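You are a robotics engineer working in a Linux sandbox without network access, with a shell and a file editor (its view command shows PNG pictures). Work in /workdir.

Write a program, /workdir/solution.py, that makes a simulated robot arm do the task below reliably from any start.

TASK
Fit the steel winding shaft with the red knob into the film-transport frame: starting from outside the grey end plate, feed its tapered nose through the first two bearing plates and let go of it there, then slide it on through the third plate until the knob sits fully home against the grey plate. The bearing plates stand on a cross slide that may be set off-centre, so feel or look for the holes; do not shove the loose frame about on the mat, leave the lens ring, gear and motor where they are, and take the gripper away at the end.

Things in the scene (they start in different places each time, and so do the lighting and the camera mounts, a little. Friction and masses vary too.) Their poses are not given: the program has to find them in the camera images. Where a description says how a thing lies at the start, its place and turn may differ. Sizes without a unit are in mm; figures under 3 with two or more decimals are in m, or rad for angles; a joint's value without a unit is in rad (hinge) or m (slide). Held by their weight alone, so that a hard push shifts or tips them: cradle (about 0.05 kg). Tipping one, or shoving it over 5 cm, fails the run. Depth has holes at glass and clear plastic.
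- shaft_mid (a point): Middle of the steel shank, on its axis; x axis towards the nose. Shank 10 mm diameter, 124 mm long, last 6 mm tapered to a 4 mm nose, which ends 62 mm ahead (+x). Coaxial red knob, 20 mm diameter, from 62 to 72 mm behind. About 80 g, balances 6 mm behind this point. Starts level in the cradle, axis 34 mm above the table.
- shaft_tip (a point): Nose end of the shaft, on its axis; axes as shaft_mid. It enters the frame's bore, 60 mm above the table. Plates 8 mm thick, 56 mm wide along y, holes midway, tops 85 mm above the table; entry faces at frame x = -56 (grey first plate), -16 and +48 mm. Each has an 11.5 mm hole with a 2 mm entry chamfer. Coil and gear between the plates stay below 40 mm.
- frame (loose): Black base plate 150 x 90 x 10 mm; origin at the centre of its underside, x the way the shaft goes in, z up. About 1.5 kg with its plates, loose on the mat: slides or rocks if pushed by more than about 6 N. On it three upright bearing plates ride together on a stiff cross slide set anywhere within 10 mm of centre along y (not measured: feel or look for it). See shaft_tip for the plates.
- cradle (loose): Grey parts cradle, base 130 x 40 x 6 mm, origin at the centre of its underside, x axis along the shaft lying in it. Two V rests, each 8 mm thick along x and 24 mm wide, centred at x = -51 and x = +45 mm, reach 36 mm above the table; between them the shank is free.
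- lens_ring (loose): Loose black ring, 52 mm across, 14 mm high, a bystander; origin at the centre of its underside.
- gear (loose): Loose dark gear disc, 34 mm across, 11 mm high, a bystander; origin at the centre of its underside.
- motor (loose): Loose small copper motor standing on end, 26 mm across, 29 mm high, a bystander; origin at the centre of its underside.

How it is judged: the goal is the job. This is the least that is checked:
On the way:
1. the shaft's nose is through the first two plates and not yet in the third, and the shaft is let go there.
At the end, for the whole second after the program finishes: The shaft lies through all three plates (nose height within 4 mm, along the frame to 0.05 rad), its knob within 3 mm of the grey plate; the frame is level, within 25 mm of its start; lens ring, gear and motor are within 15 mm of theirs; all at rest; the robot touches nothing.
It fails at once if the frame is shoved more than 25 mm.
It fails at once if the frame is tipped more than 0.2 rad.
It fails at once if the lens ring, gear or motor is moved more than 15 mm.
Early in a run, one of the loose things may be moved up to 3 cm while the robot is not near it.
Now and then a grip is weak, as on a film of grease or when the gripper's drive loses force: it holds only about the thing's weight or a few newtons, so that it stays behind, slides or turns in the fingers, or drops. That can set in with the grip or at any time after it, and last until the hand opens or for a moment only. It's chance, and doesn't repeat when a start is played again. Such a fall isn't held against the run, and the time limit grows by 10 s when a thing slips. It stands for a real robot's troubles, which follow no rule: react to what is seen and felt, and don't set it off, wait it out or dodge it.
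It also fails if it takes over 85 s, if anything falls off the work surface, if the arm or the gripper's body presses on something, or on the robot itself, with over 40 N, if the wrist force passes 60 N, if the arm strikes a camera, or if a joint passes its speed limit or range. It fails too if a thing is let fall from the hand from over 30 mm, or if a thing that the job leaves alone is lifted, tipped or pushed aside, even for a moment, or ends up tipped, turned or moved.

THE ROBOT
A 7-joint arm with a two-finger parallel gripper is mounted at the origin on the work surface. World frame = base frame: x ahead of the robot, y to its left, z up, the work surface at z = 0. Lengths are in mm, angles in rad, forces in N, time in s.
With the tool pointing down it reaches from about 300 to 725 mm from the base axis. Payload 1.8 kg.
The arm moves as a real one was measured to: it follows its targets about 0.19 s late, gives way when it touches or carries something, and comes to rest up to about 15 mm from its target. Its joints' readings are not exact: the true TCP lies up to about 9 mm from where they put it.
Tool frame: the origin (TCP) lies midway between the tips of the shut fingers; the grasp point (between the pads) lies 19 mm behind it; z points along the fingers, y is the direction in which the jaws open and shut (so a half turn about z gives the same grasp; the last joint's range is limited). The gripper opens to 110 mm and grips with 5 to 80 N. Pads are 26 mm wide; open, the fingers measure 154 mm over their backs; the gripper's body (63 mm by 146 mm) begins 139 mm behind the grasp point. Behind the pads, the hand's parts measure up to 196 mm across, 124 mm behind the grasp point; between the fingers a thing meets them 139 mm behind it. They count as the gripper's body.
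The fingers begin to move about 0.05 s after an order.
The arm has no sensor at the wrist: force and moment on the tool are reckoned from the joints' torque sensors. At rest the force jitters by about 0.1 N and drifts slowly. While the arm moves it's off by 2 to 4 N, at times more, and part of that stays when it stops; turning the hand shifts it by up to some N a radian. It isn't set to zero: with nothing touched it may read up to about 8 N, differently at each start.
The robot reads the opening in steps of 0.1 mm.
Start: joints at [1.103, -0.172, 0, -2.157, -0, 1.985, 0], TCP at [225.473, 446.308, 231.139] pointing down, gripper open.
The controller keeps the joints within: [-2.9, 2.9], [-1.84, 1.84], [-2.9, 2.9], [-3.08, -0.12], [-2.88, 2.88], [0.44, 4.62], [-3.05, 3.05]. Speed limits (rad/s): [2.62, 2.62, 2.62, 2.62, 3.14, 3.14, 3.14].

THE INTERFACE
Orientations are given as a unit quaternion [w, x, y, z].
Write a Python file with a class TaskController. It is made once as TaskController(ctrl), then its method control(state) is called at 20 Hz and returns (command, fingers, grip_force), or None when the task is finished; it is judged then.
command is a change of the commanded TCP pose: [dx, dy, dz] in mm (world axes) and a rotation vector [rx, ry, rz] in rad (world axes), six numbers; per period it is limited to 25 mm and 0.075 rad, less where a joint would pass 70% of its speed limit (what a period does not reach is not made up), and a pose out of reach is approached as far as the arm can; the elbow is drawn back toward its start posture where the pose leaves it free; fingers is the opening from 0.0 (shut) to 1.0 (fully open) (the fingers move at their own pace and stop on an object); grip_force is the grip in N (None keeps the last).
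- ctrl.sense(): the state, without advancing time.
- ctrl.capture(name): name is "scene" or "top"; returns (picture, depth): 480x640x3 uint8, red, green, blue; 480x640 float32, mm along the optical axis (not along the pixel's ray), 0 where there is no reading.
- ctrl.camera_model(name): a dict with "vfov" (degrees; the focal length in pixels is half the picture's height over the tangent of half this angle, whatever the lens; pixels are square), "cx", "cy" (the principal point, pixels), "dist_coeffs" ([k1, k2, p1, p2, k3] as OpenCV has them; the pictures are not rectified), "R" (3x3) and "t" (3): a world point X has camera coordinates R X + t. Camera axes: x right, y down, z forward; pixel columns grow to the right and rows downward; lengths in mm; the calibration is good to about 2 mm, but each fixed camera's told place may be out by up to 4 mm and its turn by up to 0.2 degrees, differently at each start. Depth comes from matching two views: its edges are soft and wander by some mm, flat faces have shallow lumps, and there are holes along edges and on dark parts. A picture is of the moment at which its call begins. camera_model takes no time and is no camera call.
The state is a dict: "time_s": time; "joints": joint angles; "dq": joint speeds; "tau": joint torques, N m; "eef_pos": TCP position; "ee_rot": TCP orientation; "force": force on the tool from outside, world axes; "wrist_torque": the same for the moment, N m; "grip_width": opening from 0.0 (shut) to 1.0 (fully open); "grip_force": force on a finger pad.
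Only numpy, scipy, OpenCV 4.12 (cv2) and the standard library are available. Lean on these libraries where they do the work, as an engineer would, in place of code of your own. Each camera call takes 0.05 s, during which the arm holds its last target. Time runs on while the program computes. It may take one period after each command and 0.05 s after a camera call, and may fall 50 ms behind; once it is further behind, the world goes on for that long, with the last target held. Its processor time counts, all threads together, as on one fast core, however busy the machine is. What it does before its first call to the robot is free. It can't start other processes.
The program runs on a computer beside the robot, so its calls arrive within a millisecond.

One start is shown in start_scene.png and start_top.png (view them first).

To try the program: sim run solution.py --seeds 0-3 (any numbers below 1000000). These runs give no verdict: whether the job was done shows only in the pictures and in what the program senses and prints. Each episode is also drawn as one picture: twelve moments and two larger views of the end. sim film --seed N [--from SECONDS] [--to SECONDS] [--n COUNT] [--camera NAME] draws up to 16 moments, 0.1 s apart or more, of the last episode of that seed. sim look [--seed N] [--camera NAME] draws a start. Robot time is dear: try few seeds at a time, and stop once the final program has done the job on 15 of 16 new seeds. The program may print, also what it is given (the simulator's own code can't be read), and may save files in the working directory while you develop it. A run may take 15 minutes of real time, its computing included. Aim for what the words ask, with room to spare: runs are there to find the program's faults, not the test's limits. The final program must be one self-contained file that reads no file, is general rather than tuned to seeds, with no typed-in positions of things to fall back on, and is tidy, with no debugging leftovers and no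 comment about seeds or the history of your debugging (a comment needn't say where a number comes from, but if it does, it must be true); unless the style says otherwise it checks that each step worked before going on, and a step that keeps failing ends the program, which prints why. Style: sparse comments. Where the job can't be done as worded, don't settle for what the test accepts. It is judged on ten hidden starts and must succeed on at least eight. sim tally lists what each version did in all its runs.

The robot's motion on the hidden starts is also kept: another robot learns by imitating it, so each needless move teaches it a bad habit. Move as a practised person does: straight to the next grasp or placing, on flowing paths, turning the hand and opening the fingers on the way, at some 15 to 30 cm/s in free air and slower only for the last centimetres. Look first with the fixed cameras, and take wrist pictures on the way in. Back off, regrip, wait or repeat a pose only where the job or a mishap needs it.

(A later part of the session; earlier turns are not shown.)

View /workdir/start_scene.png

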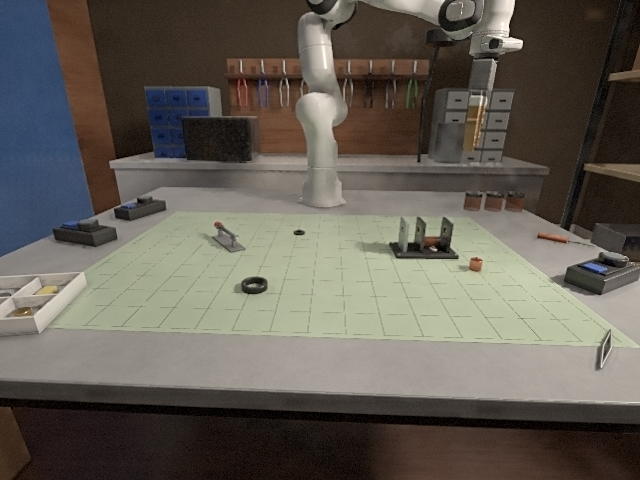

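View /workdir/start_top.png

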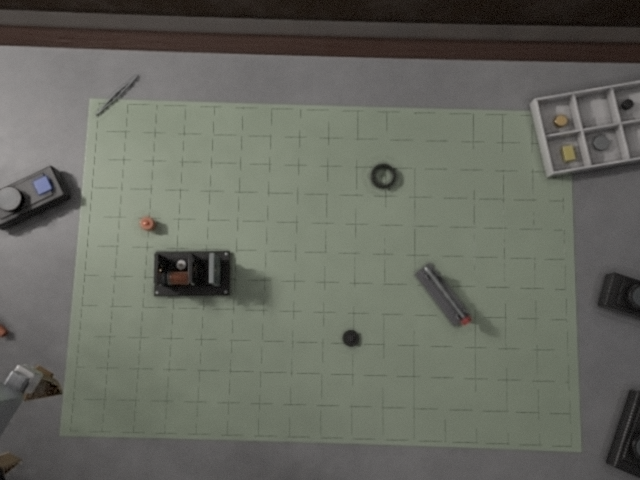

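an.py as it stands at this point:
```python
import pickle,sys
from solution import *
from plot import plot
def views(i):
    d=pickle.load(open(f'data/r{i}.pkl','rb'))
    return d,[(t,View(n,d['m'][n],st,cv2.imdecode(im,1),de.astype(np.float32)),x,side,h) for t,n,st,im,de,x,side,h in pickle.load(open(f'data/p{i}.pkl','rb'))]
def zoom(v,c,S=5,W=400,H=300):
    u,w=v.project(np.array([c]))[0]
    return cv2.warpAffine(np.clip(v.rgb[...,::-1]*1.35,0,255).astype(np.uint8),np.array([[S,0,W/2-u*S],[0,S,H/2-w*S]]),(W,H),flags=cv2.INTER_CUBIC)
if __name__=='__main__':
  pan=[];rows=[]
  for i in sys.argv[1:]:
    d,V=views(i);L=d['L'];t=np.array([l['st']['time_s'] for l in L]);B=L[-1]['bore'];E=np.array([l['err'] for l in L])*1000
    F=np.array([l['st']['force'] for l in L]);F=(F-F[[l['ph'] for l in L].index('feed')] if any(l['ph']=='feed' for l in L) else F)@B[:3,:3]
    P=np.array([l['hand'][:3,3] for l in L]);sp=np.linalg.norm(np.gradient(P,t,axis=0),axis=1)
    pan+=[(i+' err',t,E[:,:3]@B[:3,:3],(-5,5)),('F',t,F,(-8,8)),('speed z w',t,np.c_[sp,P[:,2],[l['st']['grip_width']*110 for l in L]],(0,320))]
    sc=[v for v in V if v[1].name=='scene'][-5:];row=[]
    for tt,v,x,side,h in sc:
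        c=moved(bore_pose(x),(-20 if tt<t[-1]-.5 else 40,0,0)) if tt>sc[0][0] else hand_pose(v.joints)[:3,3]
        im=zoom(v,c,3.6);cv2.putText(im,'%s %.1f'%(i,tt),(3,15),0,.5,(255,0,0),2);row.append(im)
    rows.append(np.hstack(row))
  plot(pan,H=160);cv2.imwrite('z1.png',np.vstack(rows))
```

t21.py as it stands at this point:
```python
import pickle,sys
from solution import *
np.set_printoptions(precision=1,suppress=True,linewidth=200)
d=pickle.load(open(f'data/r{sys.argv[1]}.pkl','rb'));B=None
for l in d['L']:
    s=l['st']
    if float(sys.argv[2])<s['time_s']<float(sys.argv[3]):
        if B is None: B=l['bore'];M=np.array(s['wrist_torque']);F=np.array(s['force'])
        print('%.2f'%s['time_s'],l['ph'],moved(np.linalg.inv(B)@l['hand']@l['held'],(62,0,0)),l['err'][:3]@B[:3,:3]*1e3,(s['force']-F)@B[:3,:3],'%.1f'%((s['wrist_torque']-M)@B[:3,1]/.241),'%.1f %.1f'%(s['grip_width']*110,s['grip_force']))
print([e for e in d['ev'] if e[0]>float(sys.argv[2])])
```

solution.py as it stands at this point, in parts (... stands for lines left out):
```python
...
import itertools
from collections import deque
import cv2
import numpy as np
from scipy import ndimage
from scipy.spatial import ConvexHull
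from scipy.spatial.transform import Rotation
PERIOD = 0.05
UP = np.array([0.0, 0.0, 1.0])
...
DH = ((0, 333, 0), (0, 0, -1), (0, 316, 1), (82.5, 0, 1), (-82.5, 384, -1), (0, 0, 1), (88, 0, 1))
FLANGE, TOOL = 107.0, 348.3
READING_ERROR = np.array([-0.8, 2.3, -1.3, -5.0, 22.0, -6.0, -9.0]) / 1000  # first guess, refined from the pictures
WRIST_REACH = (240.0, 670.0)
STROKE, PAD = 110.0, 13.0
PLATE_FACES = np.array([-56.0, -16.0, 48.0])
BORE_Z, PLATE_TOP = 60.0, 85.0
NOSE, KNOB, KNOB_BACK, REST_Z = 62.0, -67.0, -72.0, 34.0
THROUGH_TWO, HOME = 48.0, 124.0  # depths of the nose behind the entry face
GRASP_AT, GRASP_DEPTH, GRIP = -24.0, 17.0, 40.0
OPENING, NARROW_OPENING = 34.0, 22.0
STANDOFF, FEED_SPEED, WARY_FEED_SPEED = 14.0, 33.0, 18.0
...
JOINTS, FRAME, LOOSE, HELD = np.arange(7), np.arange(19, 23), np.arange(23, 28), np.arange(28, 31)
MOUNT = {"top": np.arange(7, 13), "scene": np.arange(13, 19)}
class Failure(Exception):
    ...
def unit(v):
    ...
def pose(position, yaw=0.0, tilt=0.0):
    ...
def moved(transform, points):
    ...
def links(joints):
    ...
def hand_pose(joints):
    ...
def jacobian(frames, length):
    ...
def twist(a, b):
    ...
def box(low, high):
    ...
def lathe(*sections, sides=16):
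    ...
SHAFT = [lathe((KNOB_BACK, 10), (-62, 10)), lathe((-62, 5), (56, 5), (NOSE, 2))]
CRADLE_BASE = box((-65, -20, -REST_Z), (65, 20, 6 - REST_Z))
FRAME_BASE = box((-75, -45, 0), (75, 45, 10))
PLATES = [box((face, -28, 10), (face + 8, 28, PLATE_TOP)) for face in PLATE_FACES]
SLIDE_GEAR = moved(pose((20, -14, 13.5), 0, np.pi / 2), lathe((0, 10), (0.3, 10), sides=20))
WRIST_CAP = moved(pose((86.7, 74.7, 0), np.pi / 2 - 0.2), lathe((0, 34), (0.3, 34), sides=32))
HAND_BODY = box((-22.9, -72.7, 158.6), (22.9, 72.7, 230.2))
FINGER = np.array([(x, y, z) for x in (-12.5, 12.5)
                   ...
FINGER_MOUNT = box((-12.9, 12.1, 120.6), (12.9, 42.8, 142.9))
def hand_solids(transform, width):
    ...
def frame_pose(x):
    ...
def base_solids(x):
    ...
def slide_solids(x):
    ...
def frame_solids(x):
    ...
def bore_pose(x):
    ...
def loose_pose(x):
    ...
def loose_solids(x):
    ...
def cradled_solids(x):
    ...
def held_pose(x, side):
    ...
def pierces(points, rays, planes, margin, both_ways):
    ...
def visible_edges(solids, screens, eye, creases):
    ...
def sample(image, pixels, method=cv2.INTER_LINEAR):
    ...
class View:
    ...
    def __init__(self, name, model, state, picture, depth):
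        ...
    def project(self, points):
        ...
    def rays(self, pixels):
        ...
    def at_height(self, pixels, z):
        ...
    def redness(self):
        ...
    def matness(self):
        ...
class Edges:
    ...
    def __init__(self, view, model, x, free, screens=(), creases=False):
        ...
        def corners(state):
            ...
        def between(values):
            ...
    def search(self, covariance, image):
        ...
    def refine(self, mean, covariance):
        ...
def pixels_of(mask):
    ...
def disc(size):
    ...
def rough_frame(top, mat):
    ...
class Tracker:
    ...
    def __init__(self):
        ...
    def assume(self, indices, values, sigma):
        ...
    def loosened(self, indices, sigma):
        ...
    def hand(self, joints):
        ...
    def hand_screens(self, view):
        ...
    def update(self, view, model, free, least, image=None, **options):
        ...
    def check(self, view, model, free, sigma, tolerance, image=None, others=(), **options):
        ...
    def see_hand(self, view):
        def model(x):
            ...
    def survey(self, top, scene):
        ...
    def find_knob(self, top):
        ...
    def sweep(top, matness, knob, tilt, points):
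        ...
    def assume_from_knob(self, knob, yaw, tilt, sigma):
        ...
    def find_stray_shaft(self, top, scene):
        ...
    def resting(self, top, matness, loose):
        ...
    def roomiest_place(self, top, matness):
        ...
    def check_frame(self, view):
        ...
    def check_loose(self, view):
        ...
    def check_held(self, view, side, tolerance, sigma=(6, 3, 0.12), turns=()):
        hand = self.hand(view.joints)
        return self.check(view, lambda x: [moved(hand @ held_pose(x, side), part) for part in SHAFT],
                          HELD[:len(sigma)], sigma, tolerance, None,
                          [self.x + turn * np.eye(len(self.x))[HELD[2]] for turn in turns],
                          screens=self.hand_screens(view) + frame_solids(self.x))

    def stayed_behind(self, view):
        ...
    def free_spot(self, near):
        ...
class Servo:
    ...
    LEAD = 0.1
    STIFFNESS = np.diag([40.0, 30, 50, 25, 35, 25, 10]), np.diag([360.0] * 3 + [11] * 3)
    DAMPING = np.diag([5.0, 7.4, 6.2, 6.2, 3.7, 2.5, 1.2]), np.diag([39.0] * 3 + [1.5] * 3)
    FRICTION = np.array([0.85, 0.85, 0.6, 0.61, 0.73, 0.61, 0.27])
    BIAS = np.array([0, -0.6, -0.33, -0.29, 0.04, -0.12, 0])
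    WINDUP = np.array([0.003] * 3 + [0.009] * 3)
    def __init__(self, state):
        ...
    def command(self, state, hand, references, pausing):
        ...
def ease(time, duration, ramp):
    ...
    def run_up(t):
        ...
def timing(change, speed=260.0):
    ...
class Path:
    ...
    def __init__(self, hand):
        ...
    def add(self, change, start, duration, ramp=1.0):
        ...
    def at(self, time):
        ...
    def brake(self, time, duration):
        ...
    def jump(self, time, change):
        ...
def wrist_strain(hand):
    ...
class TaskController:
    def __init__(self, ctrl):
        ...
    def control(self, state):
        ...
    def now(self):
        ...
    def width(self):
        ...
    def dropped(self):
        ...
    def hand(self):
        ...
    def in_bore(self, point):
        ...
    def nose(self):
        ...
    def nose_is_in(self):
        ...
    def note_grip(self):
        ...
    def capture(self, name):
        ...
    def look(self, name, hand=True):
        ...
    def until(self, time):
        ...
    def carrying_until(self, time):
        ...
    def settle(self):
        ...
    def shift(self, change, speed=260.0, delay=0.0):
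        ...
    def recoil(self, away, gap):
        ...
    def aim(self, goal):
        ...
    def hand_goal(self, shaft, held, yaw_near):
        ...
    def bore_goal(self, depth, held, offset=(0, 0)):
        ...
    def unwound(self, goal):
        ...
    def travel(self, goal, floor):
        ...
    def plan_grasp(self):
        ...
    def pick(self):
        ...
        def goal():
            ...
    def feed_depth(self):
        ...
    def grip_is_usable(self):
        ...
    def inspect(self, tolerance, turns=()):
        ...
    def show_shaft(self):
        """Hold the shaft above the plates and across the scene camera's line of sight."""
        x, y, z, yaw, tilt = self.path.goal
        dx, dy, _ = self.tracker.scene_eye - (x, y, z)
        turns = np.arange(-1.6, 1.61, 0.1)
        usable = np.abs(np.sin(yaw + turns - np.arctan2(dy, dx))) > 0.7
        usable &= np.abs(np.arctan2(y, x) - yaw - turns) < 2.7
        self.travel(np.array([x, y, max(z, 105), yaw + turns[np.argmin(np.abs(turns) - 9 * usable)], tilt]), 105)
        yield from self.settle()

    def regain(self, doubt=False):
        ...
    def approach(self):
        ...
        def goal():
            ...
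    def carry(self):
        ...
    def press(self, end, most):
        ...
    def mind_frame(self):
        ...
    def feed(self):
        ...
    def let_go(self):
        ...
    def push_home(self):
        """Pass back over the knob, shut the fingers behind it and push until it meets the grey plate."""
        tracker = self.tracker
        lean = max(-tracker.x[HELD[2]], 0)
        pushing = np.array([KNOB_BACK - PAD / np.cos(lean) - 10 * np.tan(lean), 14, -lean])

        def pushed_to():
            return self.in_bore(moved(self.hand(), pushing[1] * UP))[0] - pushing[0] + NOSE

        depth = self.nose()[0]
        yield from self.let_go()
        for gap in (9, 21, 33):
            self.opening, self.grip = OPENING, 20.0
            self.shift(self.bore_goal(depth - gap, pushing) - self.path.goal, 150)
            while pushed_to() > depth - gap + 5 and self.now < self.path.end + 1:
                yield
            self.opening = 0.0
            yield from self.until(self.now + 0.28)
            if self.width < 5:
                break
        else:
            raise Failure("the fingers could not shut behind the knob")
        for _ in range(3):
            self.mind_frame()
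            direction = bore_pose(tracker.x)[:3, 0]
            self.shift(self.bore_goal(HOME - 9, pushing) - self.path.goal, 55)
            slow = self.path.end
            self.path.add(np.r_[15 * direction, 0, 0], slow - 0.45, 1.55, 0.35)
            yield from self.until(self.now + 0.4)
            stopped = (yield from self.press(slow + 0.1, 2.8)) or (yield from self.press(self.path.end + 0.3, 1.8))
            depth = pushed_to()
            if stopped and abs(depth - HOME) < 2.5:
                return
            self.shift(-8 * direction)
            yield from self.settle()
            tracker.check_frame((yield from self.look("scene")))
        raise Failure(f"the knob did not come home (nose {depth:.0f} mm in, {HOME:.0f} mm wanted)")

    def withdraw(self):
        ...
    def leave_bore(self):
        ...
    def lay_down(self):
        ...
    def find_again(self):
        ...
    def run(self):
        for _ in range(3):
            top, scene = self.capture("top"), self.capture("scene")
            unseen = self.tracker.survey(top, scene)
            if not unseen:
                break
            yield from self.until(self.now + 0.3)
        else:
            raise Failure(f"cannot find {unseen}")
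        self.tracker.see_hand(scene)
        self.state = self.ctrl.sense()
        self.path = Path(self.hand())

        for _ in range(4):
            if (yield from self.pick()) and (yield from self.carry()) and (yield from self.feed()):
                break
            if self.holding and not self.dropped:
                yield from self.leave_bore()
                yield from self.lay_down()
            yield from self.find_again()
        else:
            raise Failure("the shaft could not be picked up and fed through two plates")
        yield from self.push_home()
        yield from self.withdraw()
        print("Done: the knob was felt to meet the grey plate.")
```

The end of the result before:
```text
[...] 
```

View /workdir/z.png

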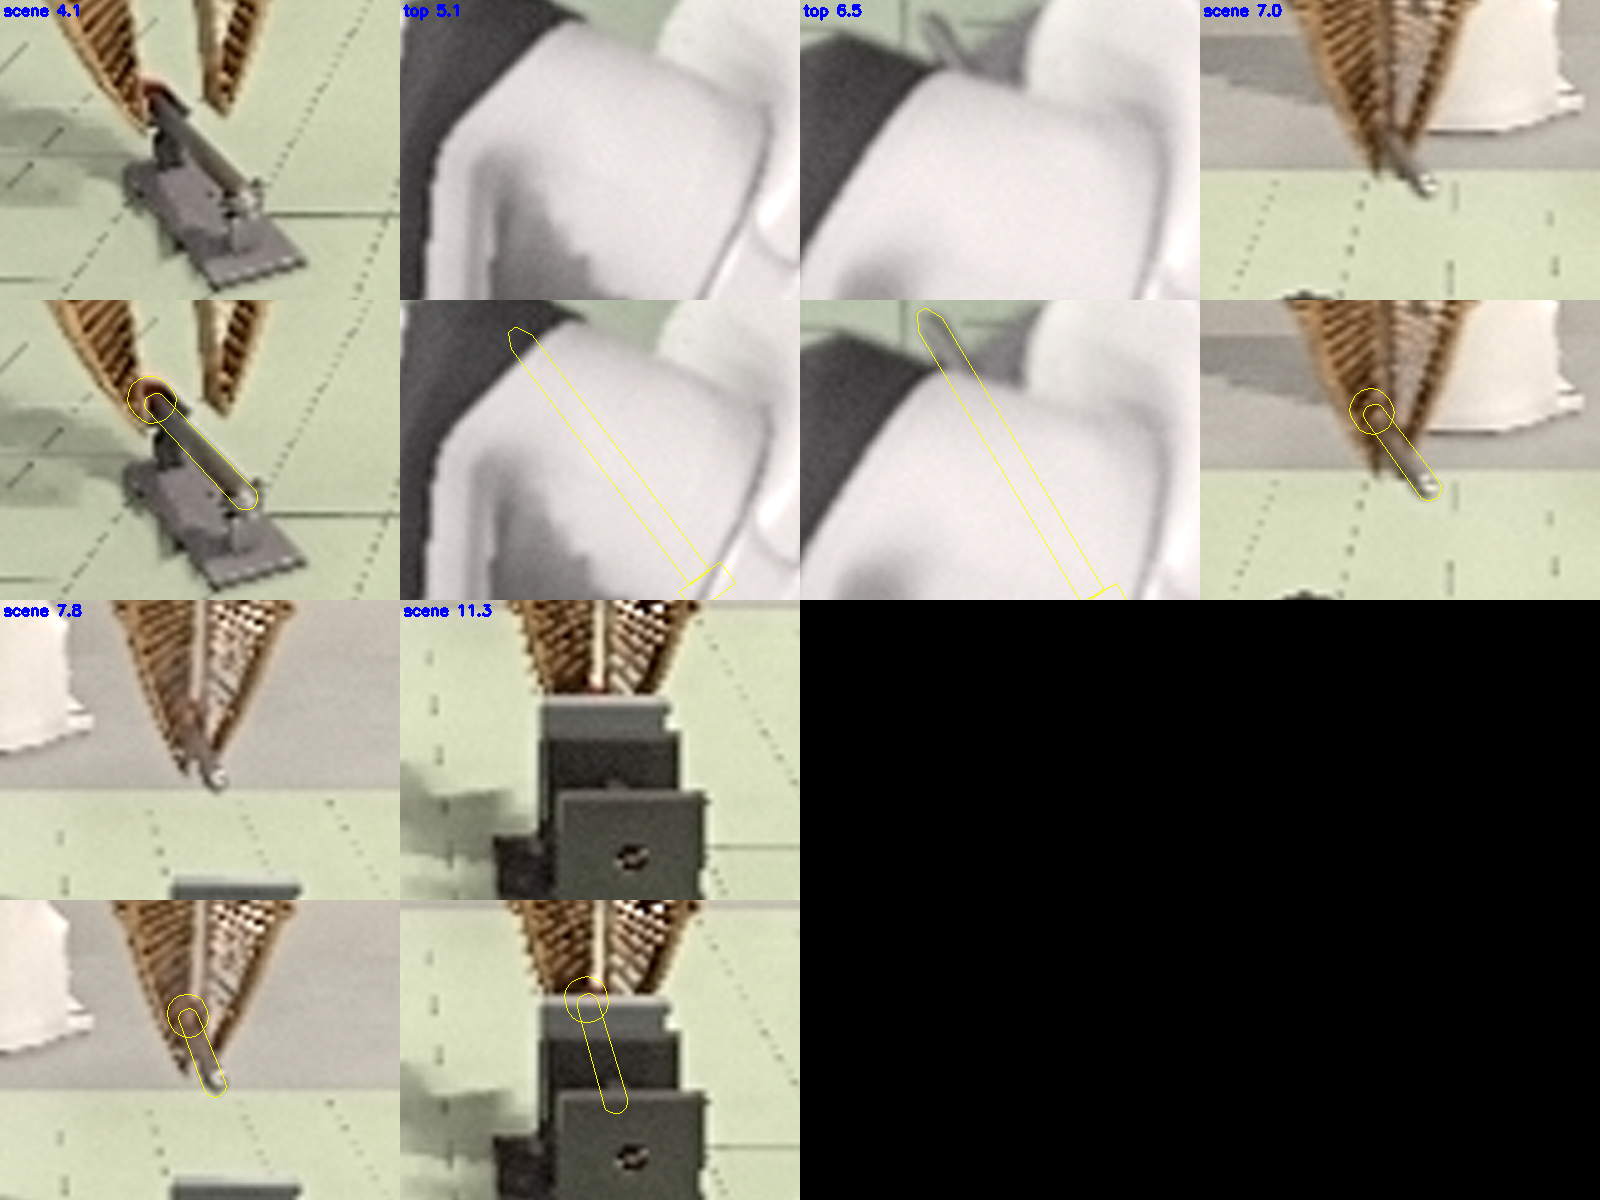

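```bash
cd /workdir && cat > t26.py <<'E'
import glob,os
from an import *
np.set_printoptions(precision=2,suppress=True,linewidth=200)
rng=np.random.default_rng(0);R=[]
for f in sorted(glob.glob('data/r*.pkl'),key=os.path.getmtime):
    i=f[6:-4];d,V=views(i)
    if i in('53066','52664','55488','53723'):continue
    tf=[e[0] for e in d['ev'] if e[1]=='press'][0]
    for k,(t,v,x,side,h) in enumerate(V[:-1]):
        if not h or v.name!='scene' or t>tf or (i=='53828' and t<8):continue
        T=Tracker();T.x=V[k+1][2].copy();hand=T.hand(v.joints)
        if hand[2,3]<30: continue
        model=lambda x:[moved(hand@held_pose(x,side),p) for p in SHAFT];o=dict(screens=T.hand_screens(v)+frame_solids(T.x))
        P=hand@held_pose(T.x,side);s=unit((v.eye-P[:3,3])[:2]);ang=np.arccos(s@unit(P[:2,0]))
        wide=np.zeros((31,31));wide[HELD,HELD]=np.square((6,3,.12));out=[]
        for dl in((0,0,0),(0,1,0),(2,-1,0),(0,0,-.06),(0,0,-.12),(0,5,0),(0,0,-.6)):
            x=T.x.copy();x[HELD]+=dl;e=Edges(v,model,x,HELD,**o)
            if not e.usable: out.append((np.nan,)*4);continue
            sup=e.refine(x,0*wide)[2];b=Edges(v,model,e.search(wide,v.rgb),HELD,**o)
            if not b.usable: out.append((sup,0,0,0));continue
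            xb,_,bs=b.refine(x,wide);nz=lambda y:moved(held_pose(y,side),(62,0,0))[2]
            out.append((sup,bs,np.sqrt(np.mean((e.slopes@(xb-x))**2)),nz(xb)-nz(T.x)))
        R.append((ang,i,t,e.count,out))
for ang,i,t,n,out in sorted(R): print('%.2f %s %4.1f'%(ang,i,t),' | '.join('%.2f %.2f %3.1f %4.1f'%o for o in out))
E
OMP_NUM_THREADS=1 python3 t26.py
```

```text
0.03 53839  7.7 0.37 0.00 0.0  0.0 | 0.45 0.00 0.0  0.0 | 0.32 0.00 0.0  0.0 | nan nan nan  nan | nan nan nan  nan | 0.18 0.00 0.0  0.0 | 0.40 0.00 0.0  0.0
0.03 53696  7.6 0.59 0.00 0.0  0.0 | 0.54 0.00 0.0  0.0 | 0.58 0.00 0.0  0.0 | 0.44 0.00 0.0  0.0 | 0.57 0.00 0.0  0.0 | 0.42 0.00 0.0  0.0 | 0.53 0.51 2.1 36.8
0.07 53839  9.0 0.57 0.73 0.4  2.0 | 0.68 0.69 0.2  1.6 | 0.52 0.79 0.5  1.6 | nan nan nan  nan | nan nan nan  nan | 0.55 0.73 0.6  1.5 | 0.41 0.58 1.7 36.2
0.08 54490 17.8 0.71 0.79 0.0  0.4 | 0.64 0.68 0.2  0.3 | 0.78 0.83 0.1  0.1 | 0.45 0.79 0.8  0.9 | nan nan nan  nan | 0.37 0.63 0.6  1.4 | 0.52 0.68 1.3 37.9
0.12 53572  7.8 0.63 0.86 0.5  3.3 | 0.76 0.83 0.3  3.0 | 0.63 0.86 0.5  2.5 | 0.66 0.85 0.5  3.4 | nan nan nan  nan | 0.53 0.00 0.0  0.0 | 0.43 0.00 0.0  0.0
0.21 53572  7.0 0.51 0.74 0.4 -0.1 | 0.43 0.70 0.7  0.0 | 0.56 0.76 0.3 -0.2 | 0.46 0.68 1.4  0.1 | 0.42 0.75 2.8  0.1 | 0.62 0.63 5.2 29.0 | 0.37 0.48 2.2 39.2
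0.29 53436  7.4 0.75 0.74 0.1  0.5 | 0.64 0.75 0.3  0.8 | 0.69 0.74 0.3  0.7 | 0.47 0.68 1.2  0.3 | 0.19 0.76 2.4  0.3 | 0.33 0.78 1.6  0.0 | 0.40 0.47 1.0 54.6
0.31 51683  7.3 0.81 0.77 0.1 -0.0 | 0.68 0.80 0.3 -0.2 | 0.85 0.77 0.4  0.2 | 0.34 0.78 1.1  0.4 | 0.31 0.78 2.2  0.8 | 0.35 0.81 1.6 -1.7 | 0.41 0.48 0.5 47.1
0.39 51683  8.2 0.74 0.75 0.1  0.3 | 0.73 0.77 0.3 -0.1 | 0.75 0.77 0.3  0.0 | 0.40 0.75 1.1  0.2 | 0.19 0.75 2.2  0.3 | 0.34 0.74 1.6 -0.2 | 0.39 0.48 1.1 51.9
0.50 54490 17.3 0.90 0.89 0.2 -0.7 | 0.69 0.88 0.5 -0.6 | 0.88 0.88 0.2 -0.7 | 0.38 0.90 1.1 -0.6 | 0.26 0.90 2.2 -0.6 | 0.28 0.90 1.6 -0.5 | 0.30 0.43 2.0 50.2
0.51 53696 11.4 0.77 0.86 0.4 -1.5 | 0.56 0.87 0.5 -1.5 | 0.70 0.87 0.4 -1.4 | 0.34 0.90 1.4 -1.4 | 0.13 0.88 2.6 -1.4 | 0.44 0.89 1.8 -1.8 | 0.26 0.38 3.9 62.2
0.55 53436  8.1 0.84 0.84 0.1  0.1 | 0.89 0.85 0.3 -0.1 | 0.81 0.85 0.4 -0.4 | 0.32 0.85 1.2 -0.1 | 0.23 0.87 2.3  0.1 | 0.25 0.87 1.6  0.1 | 0.25 0.34 4.2 58.7
0.56 53436  8.3 0.83 0.87 0.2  0.1 | 0.80 0.88 0.3  0.1 | 0.86 0.90 0.5  0.0 | 0.32 0.87 1.2  0.1 | 0.19 0.86 2.4  0.1 | 0.19 0.85 1.6  0.1 | 0.31 0.36 4.8 56.4
0.56 53436  8.9 0.97 0.96 0.5  1.3 | 0.97 0.97 0.2  1.2 | 0.64 0.93 0.8  1.2 | 0.49 0.98 0.9  1.2 | 0.35 0.96 2.1  1.3 | 0.26 0.93 1.2  1.2 | 0.23 0.37 1.2 52.9
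0.56 52497  6.9 0.85 0.90 0.2 -0.5 | 0.84 0.91 0.5 -0.4 | 0.87 0.91 0.3 -0.5 | 0.37 0.92 1.2 -0.5 | 0.35 0.92 2.1 -0.5 | 0.25 0.94 1.6 -0.3 | 0.30 0.32 0.5 49.1
0.57 53436  9.1 0.97 0.93 0.4  1.0 | 0.94 0.95 0.2  1.0 | 0.55 0.97 0.8  1.0 | 0.58 0.96 0.7  1.2 | 0.30 0.96 1.8  1.2 | 0.26 0.93 1.1  0.8 | 0.28 0.42 5.3 66.6
0.68 53696 10.7 0.85 0.99 0.3 -0.8 | 0.87 0.96 0.4 -0.7 | 0.84 0.96 0.5 -0.7 | 0.36 0.99 1.4 -0.8 | 0.29 0.98 2.7 -0.7 | 0.37 0.98 1.7 -0.7 | 0.15 0.43 6.0 61.9
0.69 52497  6.4 0.78 0.84 0.2 -0.6 | 0.73 0.76 0.4 -0.4 | 0.87 0.81 0.2 -0.8 | 0.43 0.85 1.3 -0.8 | 0.41 0.83 2.4 -0.7 | 0.40 0.83 1.7 -0.6 | 0.22 0.34 4.6 60.0
0.72 54080  7.9 0.64 0.65 0.4  0.5 | 0.48 0.61 0.3  0.7 | 0.58 0.60 0.7  0.2 | 0.36 0.61 1.3  0.4 | 0.31 0.53 2.8  0.3 | 0.39 0.58 1.6  0.8 | 0.20 0.36 7.6 25.4
0.72 54271  6.9 0.65 0.83 0.4 -0.0 | 0.65 0.84 0.5  0.0 | 0.65 0.85 0.7 -0.1 | 0.31 0.82 1.3 -0.1 | 0.25 0.86 2.5  0.1 | 0.36 0.82 1.8  0.1 | 0.11 0.24 6.4 64.8
0.78 53828 27.9 0.72 0.94 0.6 -1.9 | 0.71 0.94 0.9 -2.1 | 0.91 0.94 0.2 -1.7 | 0.32 0.93 1.7 -1.8 | 0.25 0.96 3.0 -1.8 | 0.27 0.91 2.3 -2.0 | 0.06 0.27 7.2 68.0
0.79 53828 27.7 0.69 0.96 0.6 -1.8 | 0.78 0.97 0.9 -1.8 | 0.94 0.97 0.3 -1.8 | 0.35 0.94 1.7 -1.8 | 0.26 0.96 3.0 -1.8 | 0.40 0.96 2.3 -1.7 | 0.20 0.58 3.1 37.2
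0.80 53828 26.5 0.63 1.00 0.6 -2.0 | 0.62 1.00 0.9 -1.9 | 0.93 1.00 0.2 -2.0 | 0.29 0.98 1.7 -1.9 | 0.34 0.97 2.9 -2.0 | 0.49 1.00 2.2 -1.9 | 0.13 0.39 5.8 26.4
0.86 53696  9.2 0.75 0.84 0.6 -0.7 | 0.77 0.90 0.5 -0.7 | 0.68 0.86 0.7 -0.3 | 0.33 0.85 1.6 -0.7 | 0.26 0.84 2.9 -0.5 | 0.53 0.87 1.8 -0.6 | 0.15 0.32 2.4 54.7
0.92 54271  7.2 0.59 0.96 0.5 -2.0 | 0.60 0.73 0.5 -0.1 | 0.71 0.68 0.7 -0.5 | 0.32 0.80 1.6 -1.4 | 0.23 0.74 2.5 -0.0 | 0.50 0.80 1.8  0.3 | 0.15 0.25 2.7 40.0
0.95 53853  7.2 0.94 0.92 0.2 -0.3 | 0.85 0.95 0.5 -0.4 | 0.85 0.93 0.5 -0.3 | 0.24 0.93 1.4 -0.3 | 0.21 0.95 2.8 -0.3 | 0.16 0.95 2.1 -0.3 | 0.10 0.20 2.6 43.0
1.12 54490 16.0 0.75 0.86 0.4 -1.6 | 0.70 0.85 0.7 -1.3 | 0.87 0.84 0.2 -1.3 | 0.47 0.86 1.4 -1.6 | 0.25 0.87 2.5 -1.6 | 0.53 0.85 2.0 -1.4 | 0.13 0.46 6.6 19.0
1.14 51903  7.6 0.58 0.65 0.2 -0.2 | 0.53 0.67 0.5 -0.4 | 0.55 0.68 0.7 -0.4 | 0.48 0.70 1.5 -0.5 | 0.41 0.66 2.9 -1.2 | 0.52 0.68 2.1 -0.3 | 0.09 0.20 6.4 60.4
1.15 52256  7.1 0.63 0.93 0.6 -1.1 | 0.66 0.84 0.8 -0.5 | 0.69 0.91 0.9 -0.9 | 0.26 0.77 1.6  0.2 | 0.18 0.84 3.3 -0.5 | 0.08 0.83 2.6 -0.5 | 0.12 0.21 9.8 16.0
1.19 52032  6.4 0.72 0.92 0.7 -2.2 | 0.66 0.95 1.0 -2.2 | 0.75 0.95 0.3 -2.2 | 0.39 0.98 1.8 -2.3 | 0.28 0.98 3.0 -2.2 | 0.43 0.91 2.6 -2.1 | 0.13 0.27 3.3 60.6
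1.23 54080  9.1 0.47 0.55 0.2  0.2 | 0.65 0.54 0.6 -1.1 | 0.50 0.61 0.8 -1.6 | 0.39 0.49 1.6 -0.9 | 0.35 0.63 3.2 -1.6 | 0.45 0.54 2.6 -1.5 | 0.15 0.28 6.6 25.0
1.27 52032 17.4 0.74 0.81 0.3 -0.5 | 0.70 0.80 0.7 -1.5 | 0.67 0.82 0.7 -1.0 | 0.33 0.78 1.6 -1.5 | 0.31 0.83 2.6 -0.8 | 0.47 0.80 2.2 -1.2 | 0.12 0.34 4.4 50.9
1.28 52032 17.2 0.70 0.75 0.3 -0.9 | 0.63 0.73 0.7 -0.7 | 0.60 0.72 0.6 -1.1 | 0.34 0.72 1.5 -1.1 | 0.21 0.75 2.7 -1.1 | 0.37 0.73 2.3 -1.0 | 0.15 0.27 3.4 60.7
1.28 52032 16.6 0.77 0.84 0.4 -0.1 | 0.72 0.77 0.6 -0.0 | 0.62 0.84 0.8 -0.0 | 0.48 0.82 1.3 -0.0 | 0.30 0.82 2.4  0.0 | 0.46 0.79 2.1  0.0 | 0.08 0.31 2.6 51.5
1.28 52032 15.8 0.84 0.84 0.3  0.1 | 0.83 0.78 0.4  0.1 | 0.75 0.82 0.5  0.1 | 0.43 0.85 1.2  0.1 | 0.32 0.86 2.4  0.1 | 0.50 0.84 1.9  0.2 | 0.20 0.30 3.9 46.5
1.30 53853  7.5 0.71 1.00 0.6 -2.3 | 0.51 1.00 1.0 -2.1 | 0.65 0.95 0.6 -2.6 | 0.25 0.98 1.9 -2.5 | 0.23 1.00 3.1 -2.2 | 0.33 0.98 2.7 -2.4 | 0.04 0.17 3.0 57.9
1.86 52256  7.7 0.89 0.87 0.1 -0.0 | 0.87 0.86 0.5  0.1 | 0.77 0.87 0.8 -0.0 | 0.29 0.86 1.6 -0.0 | 0.23 0.85 3.1  0.0 | 0.37 0.85 2.6  0.0 | 0.06 0.29 9.6 58.9
1.94 52256  9.3 0.93 0.95 0.1 -0.1 | 0.90 0.91 0.4  0.0 | 0.75 0.92 0.9 -0.0 | 0.25 0.93 1.5 -0.0 | 0.27 0.66 3.8 -3.5 | 0.38 0.92 2.3  0.0 | 0.11 0.27 6.2 52.7
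1.94 52256  9.1 0.88 0.62 0.9 -3.2 | 0.88 0.87 0.4 -0.1 | 0.68 0.90 0.9 -0.1 | 0.34 0.93 1.5 -0.1 | 0.35 0.62 3.9 -3.4 | 0.44 0.89 2.3 -0.1 | 0.06 0.31 8.4 22.0
1.95 52256  8.4 0.94 0.94 0.1  0.1 | 0.84 0.92 0.4  0.2 | 0.82 0.89 0.8  0.1 | 0.28 0.90 1.4  0.1 | 0.35 0.64 4.0 -3.6 | 0.41 0.87 2.4  0.1 | 0.08 0.31 6.7 67.5
2.02 51969  7.7 0.87 0.85 0.2  0.1 | 0.86 0.86 0.4  0.1 | 0.49 0.87 1.0  0.2 | 0.23 0.87 1.5  0.3 | 0.33 0.84 2.9 -0.0 | 0.47 0.82 2.1  0.6 | 0.16 0.44 5.5 40.3
2.16 51903  8.7 0.78 0.90 0.4 -0.0 | 0.77 0.92 0.6 -0.0 | 0.73 0.92 0.9 -0.1 | 0.24 0.95 1.4 -0.0 | 0.29 0.90 2.5  0.0 | 0.29 0.92 2.0  0.0 | 0.05 0.27 6.0 32.9
3.06 51969  8.6 0.72 0.67 0.6 -6.4 | 0.64 0.67 0.3 -4.1 | 0.34 0.60 1.5 -10.1 | 0.39 0.68 1.5 -3.8 | 0.29 0.65 2.6  5.3 | 0.43 0.55 5.3 -8.0 | 0.11 0.47 7.9 43.3
```

```bash
cd /workdir && python3 - <<'E'
s=open('solution.py').read()
def rep(a,b):
    global s
    assert s.count(a)==1,(s.count(a),a)
    s=s.replace(a,b)
rep('''        hand = self.hand(view.joints)
        return self.check(view, lambda''','''        hand = self.hand(view.joints)
        if abs(unit(view.eye - hand[:3, 3]) @ hand[:3, 1]) < 0.3:
            return "hidden"  # seen end-on, the shaft is lost among the fingers' ribs
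        return self.check(view, lambda''')
rep("max(z, 105), yaw + turns[np.argmin(np.abs(turns) - 9 * usable)], tilt]), 105)","max(z, 130), yaw + turns[np.argmin(np.abs(turns) - 9 * usable)], tilt]), 130)")
rep('''        for _ in range(3):
            self.mind_frame()
''','''        last_stop = 0.0
        for _ in range(3):
            self.mind_frame()
''')
rep("np.r_[15 * direction, 0, 0], slow - 0.45, 1.55, 0.35)","np.r_[18 * direction, 0, 0], slow - 0.45, 1.8, 0.35)")
rep('''            if stopped and abs(depth - HOME) < 2.5:
                return
''','''            if stopped and (depth > HOME - 2.5 or (depth > HOME - 7 and abs(depth - last_stop) < 2)):
                return
            last_stop = depth
''')
rep('''        raise Failure(f"the knob did not''','''        yield from self.withdraw()
        raise Failure(f"the knob did not''')
open('solution.py','w').write(s)
E
awk 'length>120{print FNR": "length}' solution.py; python3 t21.py 53723 18.5 19.2 | cut -c1-120 | head -14; sim run solution.py --seeds 200
```

```text
18.53 press [60.8  0.3  3.5] [-0.  -0.3 -0.6] [0. 0. 0.] 0.0 0.4 0.1
18.58 press [61.1  0.4  3.3] [ 0.2 -0.4 -0.4] [ 0.3  0.5 -0.4] 0.0 0.4 0.1
18.63 press [61.5  0.5  3.1] [ 0.5 -0.5 -0.2] [ 0.5  0.3 -0.3] -0.0 0.4 0.1
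18.68 press [62.   0.4  2.8] [ 0.7 -0.4  0. ] [ 0.2 -0.3 -0.3] 0.1 0.4 0.1
18.73 press [62.6  0.3  2.6] [ 0.7 -0.4  0.2] [ 0.1 -0.7 -0.2] 0.7 0.4 0.6
18.78 press [62.6  0.3  2.5] [ 1.3 -0.3  0.1] [-0.6 -0.7 -0.4] 1.0 0.4 0.4
18.83 press [62.7  0.2  2.5] [ 1.9 -0.2 -0. ] [-1.2 -0.4 -0.7] 1.7 0.4 0.7
18.88 press [62.7  0.2  2.5] [ 2.5 -0.2 -0.1] [-1.9 -0.2 -1.3] 2.6 0.4 1.0
18.93 press [62.8  0.2  2.5] [ 4.  -0.2 -0.2] [-2.7 -0.1 -1.7] 3.8 0.4 1.5
18.98 press [63.   0.2  2.5] [ 3.9 -0.2 -0.3] [-3.2 -0.3 -1.9] 4.4 0.4 1.6
19.03 press [63.4  0.2  2.6] [ 3.8 -0.2 -0.4] [-3.2  0.4 -1.7] 4.2 0.4 1.6
19.08 press [64.   0.2  2.7] [ 3.3 -0.2 -0.4] [-3.  -0.  -1.6] 3.6 0.4 1.3
19.13 press [64.3  0.2  2.7] [ 2.1 -0.2 -0.4] [-2.1 -0.2 -0.8] 2.0 0.4 0.8
19.18 press [64.2  0.2  2.9] [ 0.7 -0.2 -0.5] [-0.9 -0.2 -1.4] 0.8 0.4 0.3
seed 200: ran (18.33 s, 0.08 s of it while the program computed)
  peaks (forces smoothed over 0.04 s; joint_speed as a share of its limit): {'wrist_N': 2.9, 'joint_speed': 0.33}
  printed:
    Done: the knob was felt to meet the grey plate.
seed 200 drawn, picture: /workdir/pics/film_45_200.png
1 run
```

```bash
cd /workdir && md5sum solution.py; sim run solution.py --seeds 210-213; sim tally | tail -1
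```

```text
567017c9dacedb1b42a85bc5246cd39c  solution.py
seed 210: ran (17.72 s, 0.12 s of it while the program computed)
  peaks (forces smoothed over 0.04 s; joint_speed as a share of its limit): {'wrist_N': 3.29, 'joint_speed': 0.38}
  printed:
    Done: the knob was felt to meet the grey plate.
seed 211: ran (17.46 s, 0.11 s of it while the program computed)
  peaks (forces smoothed over 0.04 s; joint_speed as a share of its limit): {'wrist_N': 2.72, 'joint_speed': 0.29}
  printed:
    Done: the knob was felt to meet the grey plate.
seed 212: ran (17.53 s, 0.13 s of it while the program computed)
  peaks (forces smoothed over 0.04 s; joint_speed as a share of its limit): {'wrist_N': 2.53, 'joint_speed': 0.33}
  printed:
    Done: the knob was felt to meet the grey plate.
seed 213: ran (17.98 s, 0.08 s of it while the program computed)
  peaks (forces smoothed over 0.04 s; joint_speed as a share of its limit): {'wrist_N': 3.45, 'joint_speed': 0.33}
  printed:
    Done: the knob was felt to meet the grey plate.
seed 210 drawn, picture: /workdir/pics/film_49_210.png
seed 211 drawn, picture: /workdir/pics/film_49_211.png
seed 212 drawn, picture: /workdir/pics/film_49_212.png
seed 213 drawn, picture: /workdir/pics/film_49_213.png
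4 run
version 20, solution.py as it stands: 5 runs, on seeds 200,210-213; peak wrist force 4 N, highest fall 0 mm, largest shift of a thing to be left alone 2 mm
```

```bash
cd /workdir && cat > ends.py <<'E'
import sys,glob,cv2,numpy as np
rows=[]
for s in sys.argv[1:]:
    f=max(glob.glob(f'pics/film_*_{s}.png'),key=lambda p:int(p.split('_')[1]));im=cv2.imread(f)
    a=cv2.resize(im[675+140:675+340,120:400],None,fx=1.8,fy=1.8,interpolation=cv2.INTER_CUBIC)[:, :500]
    b=cv2.resize(im[675+175:675+325,600+220:600+460],(576,360),interpolation=cv2.INTER_CUBIC)
    t=np.clip(np.hstack([a[:,100:400],b])*1.35,0,255).astype(np.uint8);cv2.putText(t,s,(305,22),0,.8,(255,0,0),2);rows.append(t)
if len(rows)%2: rows.append(0*rows[0])
cv2.imwrite('z.png',np.vstack([np.hstack(rows[k:k+2]) for k in range(0,len(rows),2)]))
E
sim run solution.py --seeds 214-217; sim tally | tail -1; python3 ends.py 210 211 212 213 214 215 216 217
```

View /workdir/z.png

```text
seed 214: ran (18.31 s, 0.11 s of it while the program computed)
  peaks (forces smoothed over 0.04 s; joint_speed as a share of its limit): {'wrist_N': 2.77, 'joint_speed': 0.44}
  printed:
    Done: the knob was felt to meet the grey plate.
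seed 215: ran (18.72 s, 0.07 s of it while the program computed)
  peaks (forces smoothed over 0.04 s; joint_speed as a share of its limit): {'wrist_N': 2.61, 'joint_speed': 0.3}
  printed:
    Done: the knob was felt to meet the grey plate.
seed 216: ran (18.09 s, 0.14 s of it while the program computed)
  peaks (forces smoothed over 0.04 s; joint_speed as a share of its limit): {'wrist_N': 2.76, 'joint_speed': 0.33}
  printed:
    Done: the knob was felt to meet the grey plate.
seed 217: ran (2.59 s, 0.29 s of it while the program computed)
  peaks (forces smoothed over 0.04 s; joint_speed as a share of its limit): {'wrist_N': 0.68, 'joint_speed': 0.06}
  printed:
    Stopped: cannot find the cradle's edges.
seed 214 drawn, picture: /workdir/pics/film_53_214.png
seed 215 drawn, picture: /workdir/pics/film_53_215.png
seed 216 drawn, picture: /workdir/pics/film_53_216.png
seed 217 drawn, picture: /workdir/pics/film_53_217.png
4 run
version 20, solution.py as it stands: 9 runs, on seeds 200,210-217; peak wrist force 4 N, highest fall 0 mm, largest shift of a thing to be left alone 3 mm
```

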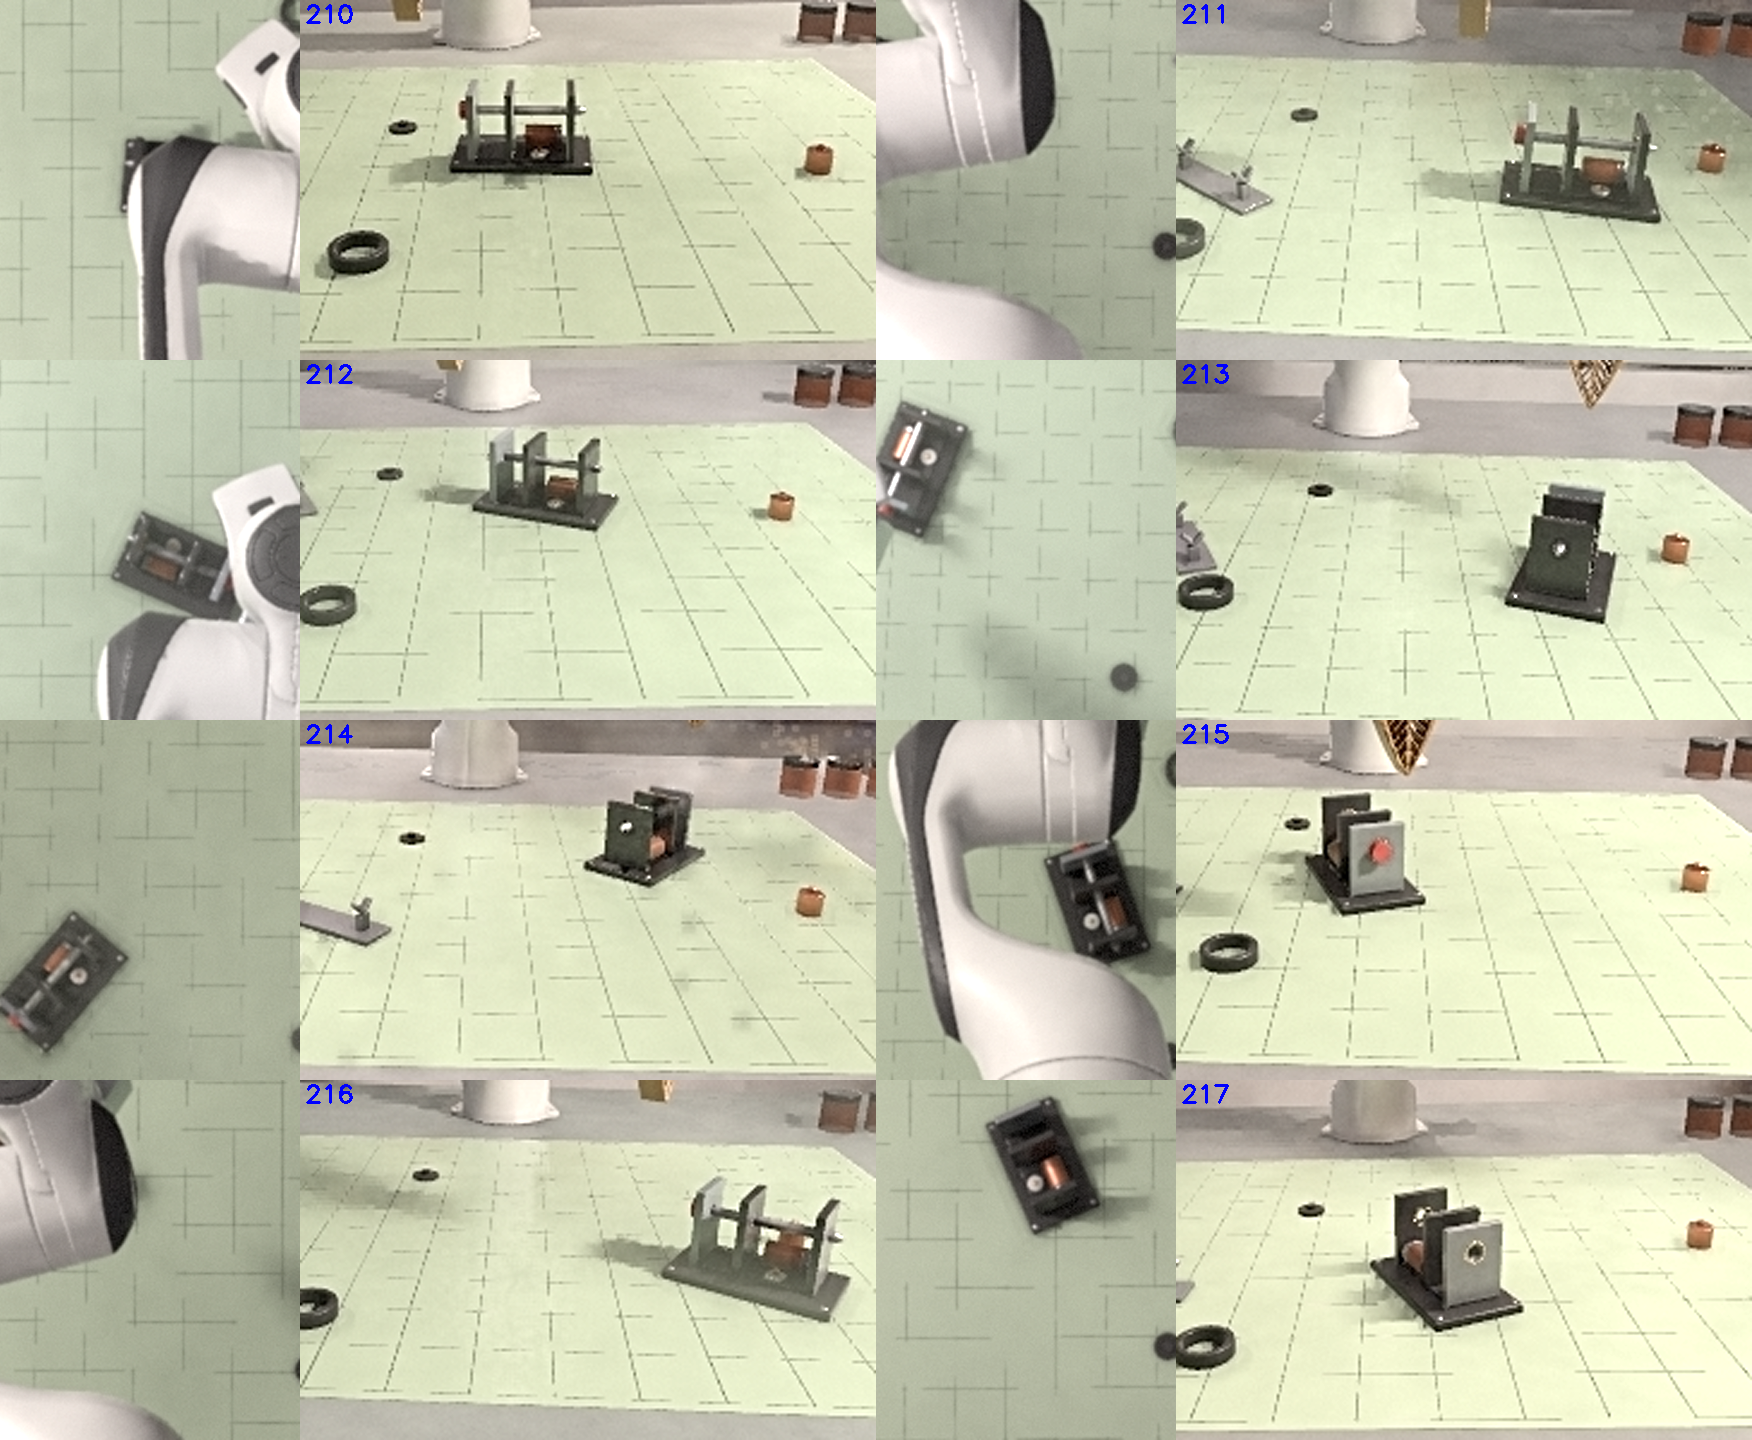

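```bash
cd /workdir && (cat solution.py; echo FAULT=None; cat devtail.py) > dev.py; sim run dev.py --seeds 217; cat rp4.py
```

```text
seed 217: ran (2.68 s, 0.33 s of it while the program computed)
  peaks (forces smoothed over 0.04 s; joint_speed as a share of its limit): {'wrist_N': 0.67, 'joint_speed': 0.06}
  printed:
    Stopped: cannot find the cradle's edges.
    id 52942 frame [614.68  80.47  -2.73  -3.56] held [0. 0. 0.] dq [-0.8  2.3 -1.3 -5.  22.  -6.  -9. ]
seed 217 drawn, picture: /workdir/pics/film_54_217.png
1 run
from an import *
import glob,time
np.set_printoptions(precision=2,suppress=True,linewidth=220)
S=[]
for k in range(10):
    d=pickle.load(open(f'data/g{k}.pkl','rb'));S.append((k,[View(n,d[n+'_m'],d['st'],*d[n][0]) for n in('top','scene')]))
for f in sorted(glob.glob('data/r*.pkl')):
    d,V=views(f[6:-4]);S.append((f[6:-4],[V[0][1],V[1][1]]))
for k,v in S:
    T=Tracker();sup=[];u=T.update
    def up(*a,**k): r=u(*a,**k);sup.append(r);return r
    T.update=up
    t=time.time();r=T.survey(*v);T.see_hand(v[1]);t1=time.time()-t
    print(k,r,T.x[FRAME],(rough_frame(v[0],T.mat)-T.x[FRAME[:3]]),T.x[LOOSE],np.array(sup),round(t1,2))
```

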